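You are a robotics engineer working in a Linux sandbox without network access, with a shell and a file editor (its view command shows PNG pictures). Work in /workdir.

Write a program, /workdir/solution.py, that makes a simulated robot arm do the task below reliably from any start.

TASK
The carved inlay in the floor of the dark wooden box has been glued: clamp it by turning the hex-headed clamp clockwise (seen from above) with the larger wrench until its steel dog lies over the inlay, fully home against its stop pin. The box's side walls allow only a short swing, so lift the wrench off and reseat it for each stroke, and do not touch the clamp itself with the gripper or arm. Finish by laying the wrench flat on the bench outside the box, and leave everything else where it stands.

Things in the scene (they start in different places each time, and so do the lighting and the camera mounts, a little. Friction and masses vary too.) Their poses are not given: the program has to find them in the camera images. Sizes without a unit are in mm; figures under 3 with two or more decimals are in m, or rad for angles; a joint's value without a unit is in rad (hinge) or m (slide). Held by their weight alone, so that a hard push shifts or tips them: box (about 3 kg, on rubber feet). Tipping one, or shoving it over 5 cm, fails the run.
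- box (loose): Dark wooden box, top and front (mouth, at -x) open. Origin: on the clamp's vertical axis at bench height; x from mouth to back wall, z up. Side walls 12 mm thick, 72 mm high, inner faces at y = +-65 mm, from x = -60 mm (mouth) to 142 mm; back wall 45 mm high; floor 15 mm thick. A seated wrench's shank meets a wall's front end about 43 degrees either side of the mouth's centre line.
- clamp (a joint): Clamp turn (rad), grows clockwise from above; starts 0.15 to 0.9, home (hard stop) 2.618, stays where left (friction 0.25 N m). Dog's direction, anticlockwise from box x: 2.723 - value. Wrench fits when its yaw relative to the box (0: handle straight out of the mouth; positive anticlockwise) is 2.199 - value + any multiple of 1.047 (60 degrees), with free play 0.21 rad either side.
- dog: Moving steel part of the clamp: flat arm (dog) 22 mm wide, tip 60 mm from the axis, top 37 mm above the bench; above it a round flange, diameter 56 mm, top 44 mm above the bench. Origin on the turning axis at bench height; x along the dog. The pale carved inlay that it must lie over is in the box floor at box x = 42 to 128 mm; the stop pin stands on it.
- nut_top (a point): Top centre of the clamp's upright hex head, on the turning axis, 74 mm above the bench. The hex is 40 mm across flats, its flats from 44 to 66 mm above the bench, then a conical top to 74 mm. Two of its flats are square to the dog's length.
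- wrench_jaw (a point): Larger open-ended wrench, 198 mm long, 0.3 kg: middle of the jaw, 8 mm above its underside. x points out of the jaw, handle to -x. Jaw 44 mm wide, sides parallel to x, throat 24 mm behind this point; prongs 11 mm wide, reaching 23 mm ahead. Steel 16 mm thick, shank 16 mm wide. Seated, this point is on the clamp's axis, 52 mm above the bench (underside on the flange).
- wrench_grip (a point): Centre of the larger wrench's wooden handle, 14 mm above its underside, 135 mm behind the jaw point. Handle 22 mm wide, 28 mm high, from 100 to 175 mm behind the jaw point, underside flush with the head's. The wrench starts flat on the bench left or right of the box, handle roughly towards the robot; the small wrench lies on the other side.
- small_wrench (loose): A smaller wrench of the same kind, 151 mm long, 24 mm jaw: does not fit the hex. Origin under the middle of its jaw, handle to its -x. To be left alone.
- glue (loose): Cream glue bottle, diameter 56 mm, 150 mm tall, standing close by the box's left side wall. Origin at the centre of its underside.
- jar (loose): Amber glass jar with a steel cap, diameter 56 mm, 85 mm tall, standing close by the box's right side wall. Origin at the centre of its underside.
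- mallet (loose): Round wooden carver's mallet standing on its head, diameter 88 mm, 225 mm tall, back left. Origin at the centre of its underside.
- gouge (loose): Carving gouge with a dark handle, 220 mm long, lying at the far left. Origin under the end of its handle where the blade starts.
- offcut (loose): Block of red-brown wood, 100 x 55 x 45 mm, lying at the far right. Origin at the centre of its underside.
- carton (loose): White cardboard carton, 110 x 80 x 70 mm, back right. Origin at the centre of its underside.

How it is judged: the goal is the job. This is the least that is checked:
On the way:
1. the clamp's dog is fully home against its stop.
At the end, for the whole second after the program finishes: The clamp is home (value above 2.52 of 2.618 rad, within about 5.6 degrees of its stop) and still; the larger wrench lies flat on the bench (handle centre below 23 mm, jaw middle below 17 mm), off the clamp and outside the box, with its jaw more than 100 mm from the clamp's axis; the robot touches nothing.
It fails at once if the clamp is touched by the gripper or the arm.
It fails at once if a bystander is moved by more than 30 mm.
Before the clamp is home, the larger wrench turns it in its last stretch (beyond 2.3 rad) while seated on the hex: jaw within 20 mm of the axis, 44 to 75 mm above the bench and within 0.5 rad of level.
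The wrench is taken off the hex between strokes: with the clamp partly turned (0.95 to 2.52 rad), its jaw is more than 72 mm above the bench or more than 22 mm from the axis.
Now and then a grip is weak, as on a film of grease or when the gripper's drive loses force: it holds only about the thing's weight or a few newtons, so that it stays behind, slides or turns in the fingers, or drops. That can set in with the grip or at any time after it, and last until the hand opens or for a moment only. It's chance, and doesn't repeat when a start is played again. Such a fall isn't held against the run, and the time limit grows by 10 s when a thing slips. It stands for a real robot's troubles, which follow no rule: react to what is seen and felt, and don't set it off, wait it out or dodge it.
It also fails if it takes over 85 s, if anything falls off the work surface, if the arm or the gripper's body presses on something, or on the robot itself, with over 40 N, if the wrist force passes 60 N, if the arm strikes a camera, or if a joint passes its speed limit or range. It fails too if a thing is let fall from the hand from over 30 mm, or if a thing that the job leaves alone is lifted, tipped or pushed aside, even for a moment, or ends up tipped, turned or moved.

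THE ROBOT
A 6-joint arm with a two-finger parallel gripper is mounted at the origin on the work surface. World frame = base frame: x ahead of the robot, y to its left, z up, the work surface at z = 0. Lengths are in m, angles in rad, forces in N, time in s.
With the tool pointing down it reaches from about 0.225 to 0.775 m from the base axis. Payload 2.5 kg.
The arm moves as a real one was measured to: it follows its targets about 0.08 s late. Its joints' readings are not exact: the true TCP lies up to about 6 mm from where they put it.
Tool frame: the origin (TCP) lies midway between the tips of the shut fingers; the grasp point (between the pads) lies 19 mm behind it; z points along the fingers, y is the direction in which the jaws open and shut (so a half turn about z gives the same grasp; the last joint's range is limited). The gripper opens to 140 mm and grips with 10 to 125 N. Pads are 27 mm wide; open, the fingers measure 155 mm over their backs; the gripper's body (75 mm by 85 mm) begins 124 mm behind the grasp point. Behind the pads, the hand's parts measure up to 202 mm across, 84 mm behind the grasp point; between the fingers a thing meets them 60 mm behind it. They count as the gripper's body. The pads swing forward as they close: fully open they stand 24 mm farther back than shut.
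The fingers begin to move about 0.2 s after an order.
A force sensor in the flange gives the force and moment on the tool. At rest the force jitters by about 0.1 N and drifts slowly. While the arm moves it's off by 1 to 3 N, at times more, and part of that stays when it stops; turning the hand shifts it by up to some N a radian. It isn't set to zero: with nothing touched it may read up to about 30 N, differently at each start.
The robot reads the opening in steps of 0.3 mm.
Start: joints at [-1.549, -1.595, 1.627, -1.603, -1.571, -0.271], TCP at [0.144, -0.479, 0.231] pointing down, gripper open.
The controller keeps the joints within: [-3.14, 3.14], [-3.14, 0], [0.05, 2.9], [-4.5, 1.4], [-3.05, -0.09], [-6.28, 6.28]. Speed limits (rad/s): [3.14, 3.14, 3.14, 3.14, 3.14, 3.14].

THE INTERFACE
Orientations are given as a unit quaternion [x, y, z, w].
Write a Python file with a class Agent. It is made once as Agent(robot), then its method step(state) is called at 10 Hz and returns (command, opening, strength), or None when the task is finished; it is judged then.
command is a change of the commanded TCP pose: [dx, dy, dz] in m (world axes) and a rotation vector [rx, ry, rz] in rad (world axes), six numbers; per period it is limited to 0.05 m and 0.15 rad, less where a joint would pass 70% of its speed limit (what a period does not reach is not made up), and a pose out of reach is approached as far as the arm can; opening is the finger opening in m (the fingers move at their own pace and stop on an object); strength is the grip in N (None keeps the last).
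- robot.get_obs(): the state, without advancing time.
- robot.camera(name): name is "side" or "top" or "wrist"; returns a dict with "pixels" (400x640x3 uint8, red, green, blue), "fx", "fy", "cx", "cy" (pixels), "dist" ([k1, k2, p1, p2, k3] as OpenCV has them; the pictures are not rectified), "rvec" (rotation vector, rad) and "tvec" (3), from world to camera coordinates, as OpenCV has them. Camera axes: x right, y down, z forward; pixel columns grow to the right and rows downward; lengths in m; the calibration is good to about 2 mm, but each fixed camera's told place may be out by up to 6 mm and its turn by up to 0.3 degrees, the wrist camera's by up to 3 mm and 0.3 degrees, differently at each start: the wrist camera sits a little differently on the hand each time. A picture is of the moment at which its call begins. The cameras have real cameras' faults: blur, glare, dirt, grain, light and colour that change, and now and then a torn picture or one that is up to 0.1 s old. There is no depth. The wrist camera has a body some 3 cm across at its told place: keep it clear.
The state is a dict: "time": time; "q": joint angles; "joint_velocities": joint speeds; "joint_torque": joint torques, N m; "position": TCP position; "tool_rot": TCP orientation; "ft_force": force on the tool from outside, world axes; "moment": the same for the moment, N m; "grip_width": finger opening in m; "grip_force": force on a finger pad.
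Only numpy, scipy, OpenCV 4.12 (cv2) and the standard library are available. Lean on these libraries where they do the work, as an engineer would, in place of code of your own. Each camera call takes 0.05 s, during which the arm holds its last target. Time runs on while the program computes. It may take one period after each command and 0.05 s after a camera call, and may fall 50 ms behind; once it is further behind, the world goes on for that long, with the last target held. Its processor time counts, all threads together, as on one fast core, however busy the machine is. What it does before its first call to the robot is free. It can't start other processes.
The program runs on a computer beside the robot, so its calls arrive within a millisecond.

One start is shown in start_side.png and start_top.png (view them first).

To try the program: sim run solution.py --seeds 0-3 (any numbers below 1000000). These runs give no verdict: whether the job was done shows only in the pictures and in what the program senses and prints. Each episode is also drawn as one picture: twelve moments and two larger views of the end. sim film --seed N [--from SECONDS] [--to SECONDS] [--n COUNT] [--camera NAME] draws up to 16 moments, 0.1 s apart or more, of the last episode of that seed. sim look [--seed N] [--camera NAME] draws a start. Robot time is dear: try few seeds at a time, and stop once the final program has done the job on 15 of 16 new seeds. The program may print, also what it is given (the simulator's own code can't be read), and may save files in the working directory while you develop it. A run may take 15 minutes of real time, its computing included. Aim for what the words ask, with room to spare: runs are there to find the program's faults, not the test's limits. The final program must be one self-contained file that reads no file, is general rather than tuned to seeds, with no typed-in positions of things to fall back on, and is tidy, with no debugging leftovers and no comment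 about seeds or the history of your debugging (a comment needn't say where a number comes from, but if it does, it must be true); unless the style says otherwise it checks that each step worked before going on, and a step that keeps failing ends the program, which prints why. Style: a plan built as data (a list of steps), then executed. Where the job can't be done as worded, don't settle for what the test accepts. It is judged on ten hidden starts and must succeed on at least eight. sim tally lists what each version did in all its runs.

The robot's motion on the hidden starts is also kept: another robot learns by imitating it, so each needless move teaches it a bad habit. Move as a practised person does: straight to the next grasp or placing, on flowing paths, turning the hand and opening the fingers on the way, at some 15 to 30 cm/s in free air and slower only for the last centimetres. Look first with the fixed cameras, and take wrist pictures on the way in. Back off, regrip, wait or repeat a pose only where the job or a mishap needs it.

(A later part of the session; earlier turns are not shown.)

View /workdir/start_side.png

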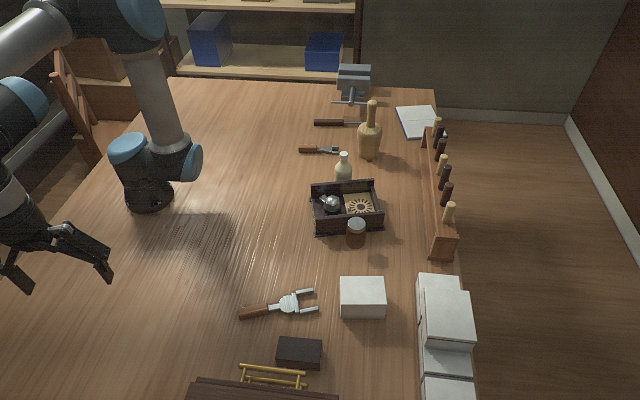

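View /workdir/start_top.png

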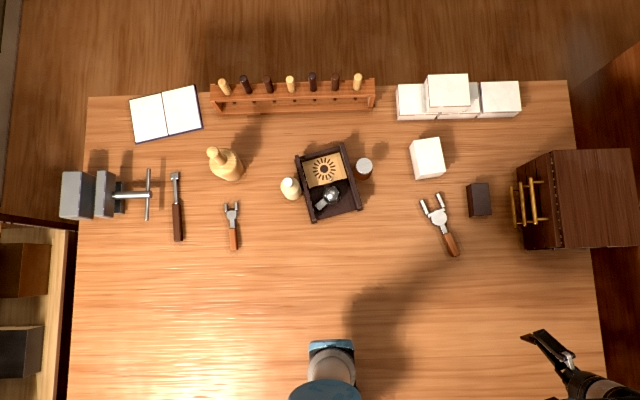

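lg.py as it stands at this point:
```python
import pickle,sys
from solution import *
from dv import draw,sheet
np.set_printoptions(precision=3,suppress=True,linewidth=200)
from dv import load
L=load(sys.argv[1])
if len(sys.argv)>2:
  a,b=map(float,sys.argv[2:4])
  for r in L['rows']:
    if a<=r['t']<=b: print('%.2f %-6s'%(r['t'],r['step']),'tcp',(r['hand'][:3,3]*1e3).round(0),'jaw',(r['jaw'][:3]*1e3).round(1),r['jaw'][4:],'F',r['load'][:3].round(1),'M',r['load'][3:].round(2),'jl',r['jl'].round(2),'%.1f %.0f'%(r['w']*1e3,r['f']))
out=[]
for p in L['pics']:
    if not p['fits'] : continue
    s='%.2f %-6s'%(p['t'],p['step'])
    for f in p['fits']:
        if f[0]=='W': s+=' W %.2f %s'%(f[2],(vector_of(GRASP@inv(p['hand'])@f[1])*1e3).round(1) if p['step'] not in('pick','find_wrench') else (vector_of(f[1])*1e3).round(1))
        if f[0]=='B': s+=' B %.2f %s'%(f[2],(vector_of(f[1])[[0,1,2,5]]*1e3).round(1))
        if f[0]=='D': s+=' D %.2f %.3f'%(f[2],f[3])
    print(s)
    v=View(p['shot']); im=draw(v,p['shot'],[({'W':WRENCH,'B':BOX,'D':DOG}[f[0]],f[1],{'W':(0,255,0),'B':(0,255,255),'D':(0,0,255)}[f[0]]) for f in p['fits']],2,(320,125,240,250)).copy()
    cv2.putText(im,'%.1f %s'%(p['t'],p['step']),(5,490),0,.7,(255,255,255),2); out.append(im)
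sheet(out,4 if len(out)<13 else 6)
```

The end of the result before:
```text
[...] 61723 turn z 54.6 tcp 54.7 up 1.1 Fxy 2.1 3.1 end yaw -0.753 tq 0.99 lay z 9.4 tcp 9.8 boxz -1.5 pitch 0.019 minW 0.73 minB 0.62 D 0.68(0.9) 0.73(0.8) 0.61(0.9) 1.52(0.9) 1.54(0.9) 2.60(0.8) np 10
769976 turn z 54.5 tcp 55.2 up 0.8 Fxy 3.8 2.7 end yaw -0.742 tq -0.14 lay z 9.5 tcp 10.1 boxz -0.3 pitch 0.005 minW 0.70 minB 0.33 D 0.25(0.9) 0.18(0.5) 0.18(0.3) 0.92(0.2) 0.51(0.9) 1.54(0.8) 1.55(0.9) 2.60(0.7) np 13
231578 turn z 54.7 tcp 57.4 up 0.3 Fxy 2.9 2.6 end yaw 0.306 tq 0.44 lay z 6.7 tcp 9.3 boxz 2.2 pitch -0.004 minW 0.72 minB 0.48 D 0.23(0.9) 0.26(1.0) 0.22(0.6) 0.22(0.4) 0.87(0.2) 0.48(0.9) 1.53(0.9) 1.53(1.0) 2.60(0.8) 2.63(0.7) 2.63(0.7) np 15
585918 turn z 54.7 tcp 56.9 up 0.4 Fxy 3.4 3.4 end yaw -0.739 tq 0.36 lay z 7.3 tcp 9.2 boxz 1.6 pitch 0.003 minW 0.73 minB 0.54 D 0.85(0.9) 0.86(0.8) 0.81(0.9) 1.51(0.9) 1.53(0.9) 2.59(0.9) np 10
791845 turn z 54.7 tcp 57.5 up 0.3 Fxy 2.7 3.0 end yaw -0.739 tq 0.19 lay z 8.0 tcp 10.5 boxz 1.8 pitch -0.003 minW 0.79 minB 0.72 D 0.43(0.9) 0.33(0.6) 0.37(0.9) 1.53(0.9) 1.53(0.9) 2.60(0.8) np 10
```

```bash
cd /workdir; python3 lg.py 231578 17.8 22.8 | grep -E "tcp" | grep -v "^\(19\|20\)"; echo; python3 lg.py 61723 13.8 14.7|grep tcp; echo;  python3 lg.py 769976 18.0 19|grep tcp;echo; python3 lg.py 791845 12.4 13.4|grep tcp;echo;python3 lg.py 585918 16.9 17.9 | grep tcp; echo; python3 lg.py 496757 12.2 13.2
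```

View /workdir/t.png

```text
17.87 turn   tcp [486.  34.  57.] jaw [-2.2  2.8 54.8] [ 0.   -0.52] F [ 5.7  4.8 -3.2] M [ 0.52 -0.38  0.44] jl [1.91 2.49 0.   0.13] 17.2 98
17.97 turn   tcp [491.  42.  57.] jaw [-1.9  3.2 54.8] [ 0.    -0.587] F [ 8.3  3.6 -2.7] M [ 0.45 -0.5   0.38] jl [2.39 2.22 0.   0.11] 17.2 98
18.07 turn   tcp [494.  47.  57.] jaw [-1.7  3.4 54.7] [ 0.    -0.633] F [ 7.5  3.8 -3. ] M [ 0.39 -0.39  0.36] jl [1.94 1.98 0.   0.12] 17.2 98
18.17 turn   tcp [497.  51.  57.] jaw [-1.5  3.5 54.7] [ 0.    -0.663] F [ 8.1  3.7 -2.8] M [ 0.35 -0.19  0.33] jl [1.14 1.8  0.   0.11] 17.2 98
18.27 turn   tcp [499.  53.  57.] jaw [-1.4  3.6 54.6] [ 0.001 -0.684] F [ 6.2  5.  -2.7] M [ 0.29 -0.01  0.31] jl [0.45 1.58 0.   0.13] 17.2 98
18.37 turn   tcp [500.  55.  57.] jaw [-1.3  3.7 54.6] [ 0.001 -0.703] F [ 5.7  4.1 -2.5] M [0.2  0.05 0.28] jl [0.2  1.2  0.   0.15] 17.2 98
18.47 turn   tcp [502.  58.  57.] jaw [-1.2  3.8 54.6] [ 0.001 -0.721] F [ 5.3  4.  -3.1] M [0.16 0.06 0.26] jl [0.15 1.06 0.   0.15] 17.2 98
18.57 turn   tcp [503.  60.  57.] jaw [-1.1  3.9 54.6] [ 0.001 -0.739] F [ 5.9  4.6 -2.2] M [0.08 0.04 0.3 ] jl [0.24 0.74 0.   0.23] 17.2 98
18.67 hover  tcp [504.  61.  57.] jaw [-1.3  3.8 54.5] [ 0.001 -0.753] F [ 3.6  0.4 -1.4] M [-1.35  0.33  0.56] jl [-1.15 -5.    0.43  1.27] 17.2 98
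18.77 hover  tcp [504.  61.  57.] jaw [-1.2  3.7 54.5] [ 0.002 -0.753] F [ 4.2  2.4 -1.7] M [-0.73  0.22  0.41] jl [-0.6  -2.52  0.17  0.78] 17.2 98
18.87 hover  tcp [502.  58.  58.] jaw [-1.   4.1 54.9] [ 0.001 -0.725] F [ 4.5  4.2 -3. ] M [ 0.01  0.25 -0.02] jl [-0.62  0.46  0.   -0.06] 17.2 98
18.97 hover  tcp [497.  52.  60.] jaw [-1.3  4.1 57. ] [ 0.002 -0.666] F [ 4.7  4.4 -3.6] M [-0.19  0.3  -0.07] jl [-0.8  -0.37 -0.    0.01] 17.2 98
21.07 seat   tcp [ 502. -117.   82.] jaw [-3.4 -2.2 79.2] [0.    0.629] F [ 3.9 -4.5 -3. ] M [-0.03  0.08 -0.03] jl [ 0.09  0.21 -0.   -0.04] 17.2 98
21.17 seat   tcp [ 501. -116.   77.] jaw [-3.5 -2.2 74.8] [0.    0.619] F [ 4.5 -4.9 -1.8] M [-0.04  0.07 -0.03] jl [ 0.09  0.16  0.   -0.03] 17.2 98
21.27 seat   tcp [ 501. -116.   71.] jaw [-3.5 -2.2 68.7] [0.001 0.617] F [ 4.6 -3.9 -3. ] M [-0.06  0.08 -0.03] jl [ 0.07  0.08 -0.   -0.02] 17.2 98
21.37 seat   tcp [ 501. -116.   65.] jaw [-3.5 -2.2 62.7] [0.001 0.617] F [ 4.5 -4.5 -3. ] M [-0.07  0.08 -0.03] jl [ 0.07  0.04 -0.   -0.01] 17.2 98
21.47 turn   tcp [ 501. -116.   60.] jaw [-3.6 -2.2 57.6] [0.001 0.617] F [ 4.8 -3.4 -2.5] M [-0.05  0.08 -0.02] jl [ 0.06  0.15  0.   -0.02] 17.2 98
21.57 turn   tcp [ 500. -115.   58.] jaw [-3.6 -2.2 54.8] [0.001 0.607] F [ 3.9 -4.7 -2.6] M [-0.13  0.09 -0.03] jl [ 0.01 -0.19  0.    0.01] 17.2 98
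21.67 turn   tcp [ 497. -111.   57.] jaw [-3.5 -2.2 54.6] [0.001 0.569] F [ 4.8 -4.5 -2.2] M [-0.14  0.07 -0.02] jl [ 0.1  -0.25  0.    0.03] 17.2 98
21.77 turn   tcp [ 493. -104.   57.] jaw [-3.7 -1.9 54.6] [0.001 0.509] F [ 5.8 -4.5 -2.2] M [-0.09  0.06 -0.04] jl [ 0.14 -0.02  0.   -0.01] 17.2 98
21.87 turn   tcp [488. -96.  57.] jaw [-3.8 -1.5 54.7] [0.001 0.449] F [ 5.7 -4.2 -3.1] M [ 0.01  0.07 -0.03] jl [ 0.12  0.36 -0.   -0.06] 17.2 98
21.97 turn   tcp [485. -91.  57.] jaw [-4.  -1.4 54.7] [0.001 0.407] F [ 5.8 -2.2 -2.8] M [-0.03  0.06 -0.02] jl [ 0.14  0.22 -0.   -0.03] 17.2 98
22.07 turn   tcp [484. -88.  57.] jaw [-4.  -1.3 54.7] [0.001 0.379] F [ 5.9 -3.  -3.7] M [-0.07  0.05  0.03] jl [ 0.18  0.05 -0.    0.05] 17.2 98
22.17 turn   tcp [483. -85.  57.] jaw [-4.  -1.3 54.7] [0.001 0.36 ] F [ 5.3 -4.1 -3.5] M [-0.17  0.03  0.09] jl [ 0.27 -0.34 -0.    0.15] 17.2 98
22.27 turn   tcp [482. -83.  57.] jaw [-4.  -1.3 54.7] [0.001 0.341] F [ 5.8 -3.  -2.4] M [-0.24  0.01  0.15] jl [ 0.36 -0.65  0.    0.25] 17.2 98
22.37 turn   tcp [481. -81.  57.] jaw [-4.  -1.2 54.7] [0.001 0.323] F [ 5.5 -3.2 -2.4] M [-0.32 -0.01  0.2 ] jl [ 0.41 -0.97  0.    0.35] 17.2 98
22.47 lay    tcp [480. -79.  57.] jaw [-4.  -1.2 54.7] [0.001 0.306] F [ 5.3 -3.6 -2.2] M [-0.37 -0.    0.26] jl [ 0.4  -1.17  0.    0.44] 17.2 98
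22.57 lay    tcp [480. -78.  57.] jaw [-4.  -1.2 54.8] [0.001 0.3  ] F [ 5.8 -3.3 -2.3] M [-0.3   0.07  0.11] jl [ 0.11 -0.86  0.    0.25] 17.2 98
22.67 lay    tcp [481. -81.  58.] jaw [-4.1 -1.  55.1] [0.001 0.326] F [ 5.7 -3.1 -2.5] M [-0.3   0.19 -0.1 ] jl [-0.37 -0.88  0.    0.04] 17.2 98
22.77 lay    tcp [484. -88.  60.] jaw [-4.2 -1.  57.2] [0.002 0.384] F [ 6.4 -3.  -5.2] M [-0.54  0.28 -0.2 ] jl [-0.16 -1.81 -1.08  0.06] 17.2 98

13.81 turn   tcp [572. 104.  55.] jaw [-2.   2.2 54.4] [ 0.001 -0.635] F [ -9.  -14.  -10.9] M [0.24 0.32 0.51] jl [ 1.33  0.24 -0.15  0.63] 17.2 98
13.91 turn   tcp [575. 107.  55.] jaw [-1.9  2.3 54.4] [ 0.001 -0.664] F [-10.3 -13.7 -10.7] M [0.27 0.49 0.52] jl [ 0.58  0.36 -0.    0.62] 17.2 98
14.01 turn   tcp [577. 108.  55.] jaw [-1.8  2.3 54.4] [ 0.001 -0.685] F [-11.  -14.1  -9.1] M [0.27 0.61 0.53] jl [0.12 0.35 0.   0.63] 17.2 98
14.11 turn   tcp [579. 110.  55.] jaw [-1.8  2.4 54.4] [ 0.001 -0.703] F [-10.4 -13.9 -11. ] M [0.24 0.62 0.54] jl [ 0.17  0.25 -0.2   0.65] 17.2 98
14.21 turn   tcp [581. 112.  55.] jaw [-1.7  2.4 54.4] [ 0.001 -0.721] F [-10.1 -14.7 -10.3] M [0.25 0.62 0.53] jl [ 0.07  0.28 -0.    0.64] 17.2 98
14.31 turn   tcp [583. 113.  55.] jaw [-1.6  2.5 54.4] [ 0.001 -0.739] F [-10.5 -15.1 -11. ] M [0.21 0.62 0.52] jl [ 0.2   0.14 -0.25  0.66] 17.2 98
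14.41 lay    tcp [585. 114.  55.] jaw [-1.6  2.5 54.3] [ 0.001 -0.753] F [ -9.4 -15.9 -10.3] M [-0.22  0.64  0.62] jl [-0.01 -1.61 -0.    0.99] 17.2 98
14.51 lay    tcp [585. 114.  55.] jaw [-1.5  2.5 54.3] [ 0.001 -0.752] F [ -9.1 -14.7  -9.5] M [0.2  0.56 0.49] jl [ 0.32  0.09 -0.    0.63] 17.2 98
14.61 lay    tcp [582. 112.  55.] jaw [-1.4  2.6 54.7] [ 0.001 -0.724] F [ -9.3 -14.2 -10.7] M [0.24 0.62 0.31] jl [ 0.06  0.26 -0.    0.42] 17.2 98

18.07 turn   tcp [554. 122.  55.] jaw [-2.   0.4 54.1] [ 0.002 -0.598] F [ 14.5 -16.9  -7.1] M [-1.97 -0.14 -0.38] jl [ 3.54 -2.2  -0.   -0.93] 17.2 98
18.17 turn   tcp [558. 127.  55.] jaw [-1.9  0.4 54.1] [ 0.002 -0.64 ] F [ 12.7 -17.1  -6.3] M [-1.9   0.17 -0.38] jl [ 2.27 -1.93  0.   -0.96] 17.2 98
18.27 turn   tcp [561. 129.  55.] jaw [-1.8  0.3 54. ] [ 0.002 -0.668] F [ 12.2 -15.8  -7. ] M [-1.78  0.33 -0.4 ] jl [ 1.63 -1.45 -0.   -1.05] 17.2 98
18.37 turn   tcp [563. 131.  55.] jaw [-1.8  0.3 54. ] [ 0.003 -0.687] F [ 11.9 -15.6  -6.4] M [-1.75  0.43 -0.38] jl [ 1.26 -1.32  0.   -1.05] 17.2 98
18.47 turn   tcp [564. 133.  55.] jaw [-1.8  0.3 54. ] [ 0.003 -0.706] F [ 12.9 -14.2  -7.1] M [-1.67  0.55 -0.39] jl [ 0.77 -1.02 -0.   -1.09] 17.2 98
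18.57 turn   tcp [566. 134.  55.] jaw [-1.7  0.2 54. ] [ 0.003 -0.724] F [ 13.4 -14.2  -6.7] M [-1.78  0.4  -0.4 ] jl [ 1.37 -1.44  0.   -1.04] 17.2 98
18.67 lay    tcp [568. 136.  55.] jaw [-1.7 -0.1 54. ] [ 0.003 -0.742] F [ 14.1 -18.6  -7. ] M [-2.96  0.17 -0.13] jl [ 2.3  -6.16 -0.   -0.14] 17.2 98
18.77 lay    tcp [569. 136.  55.] jaw [-1.7 -0.3 53.9] [ 0.003 -0.747] F [ 15.1 -16.2  -6. ] M [-2.5   0.03 -0.15] jl [ 2.86 -4.33  0.   -0.41] 17.2 98
18.87 lay    tcp [566. 134.  55.] jaw [-1.3 -0.  54.5] [ 0.002 -0.72 ] F [ 16.4 -12.3  -8.9] M [-1.17 -0.65 -0.48] jl [ 5.89  0.98 -0.59 -1.45] 17.2 98
18.97 lay    tcp [561. 128.  58.] jaw [-1.3 -0.1 56.7] [ 0.003 -0.662] F [ 15.2 -13.1  -8.8] M [-1.21 -0.66 -0.36] jl [ 5.9   0.82 -0.54 -1.31] 17.2 98

12.49 turn   tcp [541. 136.  57.] jaw [-1.1  3.3 54.6] [ 0.001 -0.589] F [13.  -8.8 -1.7] M [ 0.11 -0.38  0.09] jl [ 2.62  1.76 -0.   -0.07] 17.2 98
12.59 turn   tcp [545. 141.  57.] jaw [-0.9  3.5 54.5] [ 0.001 -0.634] F [14.2 -8.6 -3.3] M [ 0.08 -0.27  0.06] jl [ 2.35  1.64 -0.27 -0.08] 17.2 98
12.69 turn   tcp [548. 144.  57.] jaw [-0.7  3.6 54.5] [ 0.001 -0.664] F [12.6 -7.7 -1.6] M [ 0.05 -0.04  0.05] jl [ 1.26  1.55 -0.   -0.08] 17.2 98
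12.79 turn   tcp [551. 146.  57.] jaw [-0.5  3.7 54.5] [ 0.001 -0.685] F [13.2 -8.4 -1.7] M [-0.03  0.13  0.02] jl [ 0.59  1.23 -0.   -0.07] 17.2 98
12.89 turn   tcp [552. 148.  57.] jaw [-0.4  3.8 54.4] [ 0.001 -0.703] F [12.8 -8.1 -0.9] M [-0.05  0.19  0.  ] jl [ 0.35  1.12  0.   -0.07] 17.2 98
12.99 turn   tcp [554. 149.  57.] jaw [-0.3  3.8 54.4] [ 0.001 -0.721] F [12.9 -7.8 -1.9] M [-0.11  0.2  -0.02] jl [ 0.28  0.9  -0.   -0.06] 17.2 98
13.09 lay    tcp [556. 151.  57.] jaw [-0.2  3.8 54.4] [ 0.001 -0.739] F [14.2 -8.8 -1.1] M [-0.41 -0.2   0.06] jl [ 1.88 -0.32  0.    0.19] 17.2 98
13.19 lay    tcp [557. 151.  57.] jaw [-0.1  3.7 54.3] [ 0.001 -0.744] F [14.9 -8.4 -1.5] M [-0.51 -0.08  0.01] jl [ 1.41 -0.7   0.    0.19] 17.2 98
13.29 lay    tcp [554. 149.  57.] jaw [ 0.   3.9 54.8] [ 0.001 -0.717] F [15.  -6.2 -2.7] M [-0.15  0.07 -0.24] jl [ 0.84  0.74 -0.   -0.25] 17.2 98
13.39 lay    tcp [548. 143.  60.] jaw [-0.2  3.8 57.1] [ 0.002 -0.657] F [ 13.1 -10.   -2.7] M [-0.36  0.   -0.29] jl [ 1.09 -0.11 -0.   -0.2 ] 17.2 98

16.95 lay    tcp [351.  30.  16.] jaw [-139.9   10.1   13.9] [ 0.001 -0.072] F [ 5.5  1.  11.7] M [ 0.17  0.34 -0.07] jl [ 0.03  0.22  0.   -0.04] 17.2 98
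17.05 lay    tcp [351.  30.  15.] jaw [-139.9   10.1   12.4] [ 0.001 -0.072] F [ 5.7  1.2 12. ] M [ 0.17  0.34 -0.07] jl [ 0.04  0.23  0.   -0.05] 17.2 98
17.15 lay    tcp [351.  30.  13.] jaw [-139.9   10.1   10.9] [ 0.001 -0.072] F [ 5.5  1.9 11.9] M [ 0.17  0.35 -0.08] jl [ 0.02  0.23  0.   -0.05] 17.2 98
17.25 lay    tcp [351.  30.  11.] jaw [-139.9   10.2    9.4] [ 0.001 -0.072] F [ 5.5  1.2 11.9] M [ 0.18  0.34 -0.08] jl [ 0.03  0.28  0.   -0.05] 17.2 98
17.35 lay    tcp [351.  30.  10.] jaw [-139.8   10.1    7.9] [ 0.001 -0.072] F [ 5.5  1.6 13.4] M [ 0.14  0.2  -0.08] jl [ 0.29  0.1   0.57 -0.03] 17.2 98
17.45 lay    tcp [352.  29.   9.] jaw [-139.1    9.7    7.3] [-0.001 -0.072] F [-2.   3.8 44.4] M [ 0.65  2.42 -0.07] jl [-25.3    2.16  31.49  -0.3 ] 17.2 101
17.55 leave  tcp [352.  29.   9.] jaw [0. 0. 0.] [0. 0.] F [ 1.5  2.  33.5] M [ 0.12  1.27 -0.05] jl [-14.78   0.01  20.59   0.01] 17.2 100
17.65 leave  tcp [352.  29.   9.] jaw [0. 0. 0.] [0. 0.] F [ 5.8  0.7 16.9] M [-0.13 -0.26 -0.08] jl [ 0.24 -0.97  4.08  0.12] 17.2 99
17.75 leave  tcp [352.  29.   9.] jaw [0. 0. 0.] [0. 0.] F [ 6.   0.6 16.8] M [-0.12 -0.33 -0.06] jl [ 0.62 -0.95  3.89  0.12] 17.2 99
17.85 leave  tcp [352.  29.   9.] jaw [0. 0. 0.] [0. 0.] F [ 5.1  0.8 14.4] M [ 0.17  0.2  -0.06] jl [-0.19  0.22  1.51 -0.03] 39.8 0

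12.21 turn   tcp [523.  58.  59.] jaw [-3.4  2.4 54.9] [ 0.    -0.519] F [-19.6  14.8  -1.1] M [ 1.01  0.03 -0.43] jl [ 0.5   1.52 -0.   -0.08] 17.2 98
12.31 turn   tcp [529.  66.  59.] jaw [-3.3  2.8 54.9] [-0.    -0.587] F [-19.5  13.1  -1. ] M [ 0.91 -0.1  -0.46] jl [ 1.03  1.11 -0.   -0.05] 17.2 98
12.41 turn   tcp [533.  71.  59.] jaw [-3.1  3.  54.9] [-0.    -0.633] F [-20.2  12.1  -1.9] M [ 0.96 -0.11 -0.43] jl [ 1.1   1.29 -0.02 -0.05] 17.2 98
12.51 turn   tcp [536.  74.  59.] jaw [-3.   3.1 54.8] [-0.    -0.663] F [-19.6  11.5  -2. ] M [ 0.9  -0.01 -0.4 ] jl [ 0.72  1.08 -0.08  0.  ] 17.2 98
12.61 turn   tcp [537.  76.  59.] jaw [-2.9  3.2 54.8] [ 0.    -0.684] F [-19.3  10.6  -1.9] M [ 0.89  0.11 -0.4 ] jl [ 0.21  1.04 -0.    0.01] 17.2 98
12.71 turn   tcp [539.  78.  58.] jaw [-2.9  3.3 54.8] [ 0.    -0.702] F [-21.7   9.7  -1.9] M [ 0.85  0.19 -0.43] jl [-0.14  0.88 -0.    0.01] 17.2 98
12.81 turn   tcp [541.  80.  58.] jaw [-2.8  3.4 54.7] [ 0.   -0.72] F [-21.5   9.1  -2.1] M [ 0.81  0.19 -0.42] jl [-0.03  0.71 -0.15  0.04] 17.2 98
12.91 lay    tcp [543.  82.  58.] jaw [-2.8  3.5 54.7] [ 0.    -0.738] F [-22.3   8.6  -1.4] M [ 0.46  0.54 -0.38] jl [-1.54 -0.71 -0.    0.27] 17.2 98
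13.01 lay    tcp [543.  82.  58.] jaw [-2.8  3.6 54.6] [ 0.001 -0.744] F [-22.5   8.7  -1.6] M [ 0.55  0.49 -0.47] jl [-1.33 -0.34 -0.    0.13] 17.2 98
13.11 lay    tcp [541.  80.  59.] jaw [-2.8  3.8 55. ] [ 0.001 -0.716] F [-22.8  10.6  -1.6] M [ 0.7   0.88 -0.72] jl [-2.87  0.28 -0.   -0.2 ] 17.2 98
0.10 survey D 0.86 0.920
1.81 pick   W 0.63 [ 413.6 -356.5   14.    -0.    -0.   164.9]
3.26 hover  W 0.66 [-0.6 -0.7 -0.  -0.  -7.   0.5]
4.81 hover  W 0.63 [ -1.   -0.6  -0.   -0.  -11.4   0.3] B 0.11 [639.2 -15.9   1.2 -51.6]
5.36 hover  W 0.70 [ -1.   -0.6  -0.    0.  -17.9  -1. ] B 0.53 [641.2 -16.7   2.1 -47. ] D 0.73 0.868
5.81 hover  W 0.68 [ -1.   -0.7  -0.    0.  -17.8   0.5] B 0.56 [640.6 -16.9   2.3 -43.8] D 0.82 0.879
8.66 hover  W 0.71 [ -0.8  -1.3  -0.   -0.  -15.4   1.1] B 0.48 [641.6 -16.6   1.6 -52.9] D 0.72 1.512
9.31 hover  W 0.69 [ -0.9  -0.6  -0.    0.  -12.7  -0.7]
10.06 hover  W 0.64 [-0.7 -1.1 -0.  -0.  -8.2  4.1] B 0.62 [639.8 -17.3   2.7 -43.8] D 0.75 1.531
13.51 lay    W 0.71 [ -0.8  -1.4  -0.   -0.  -20.2   2.2] B 0.51 [641.2 -16.7   1.8 -52. ] D 0.69 2.593
16.56 find_wrench W 0.74 [365.3  -9.6  14.    9.6 -28.1 -22.1]
```

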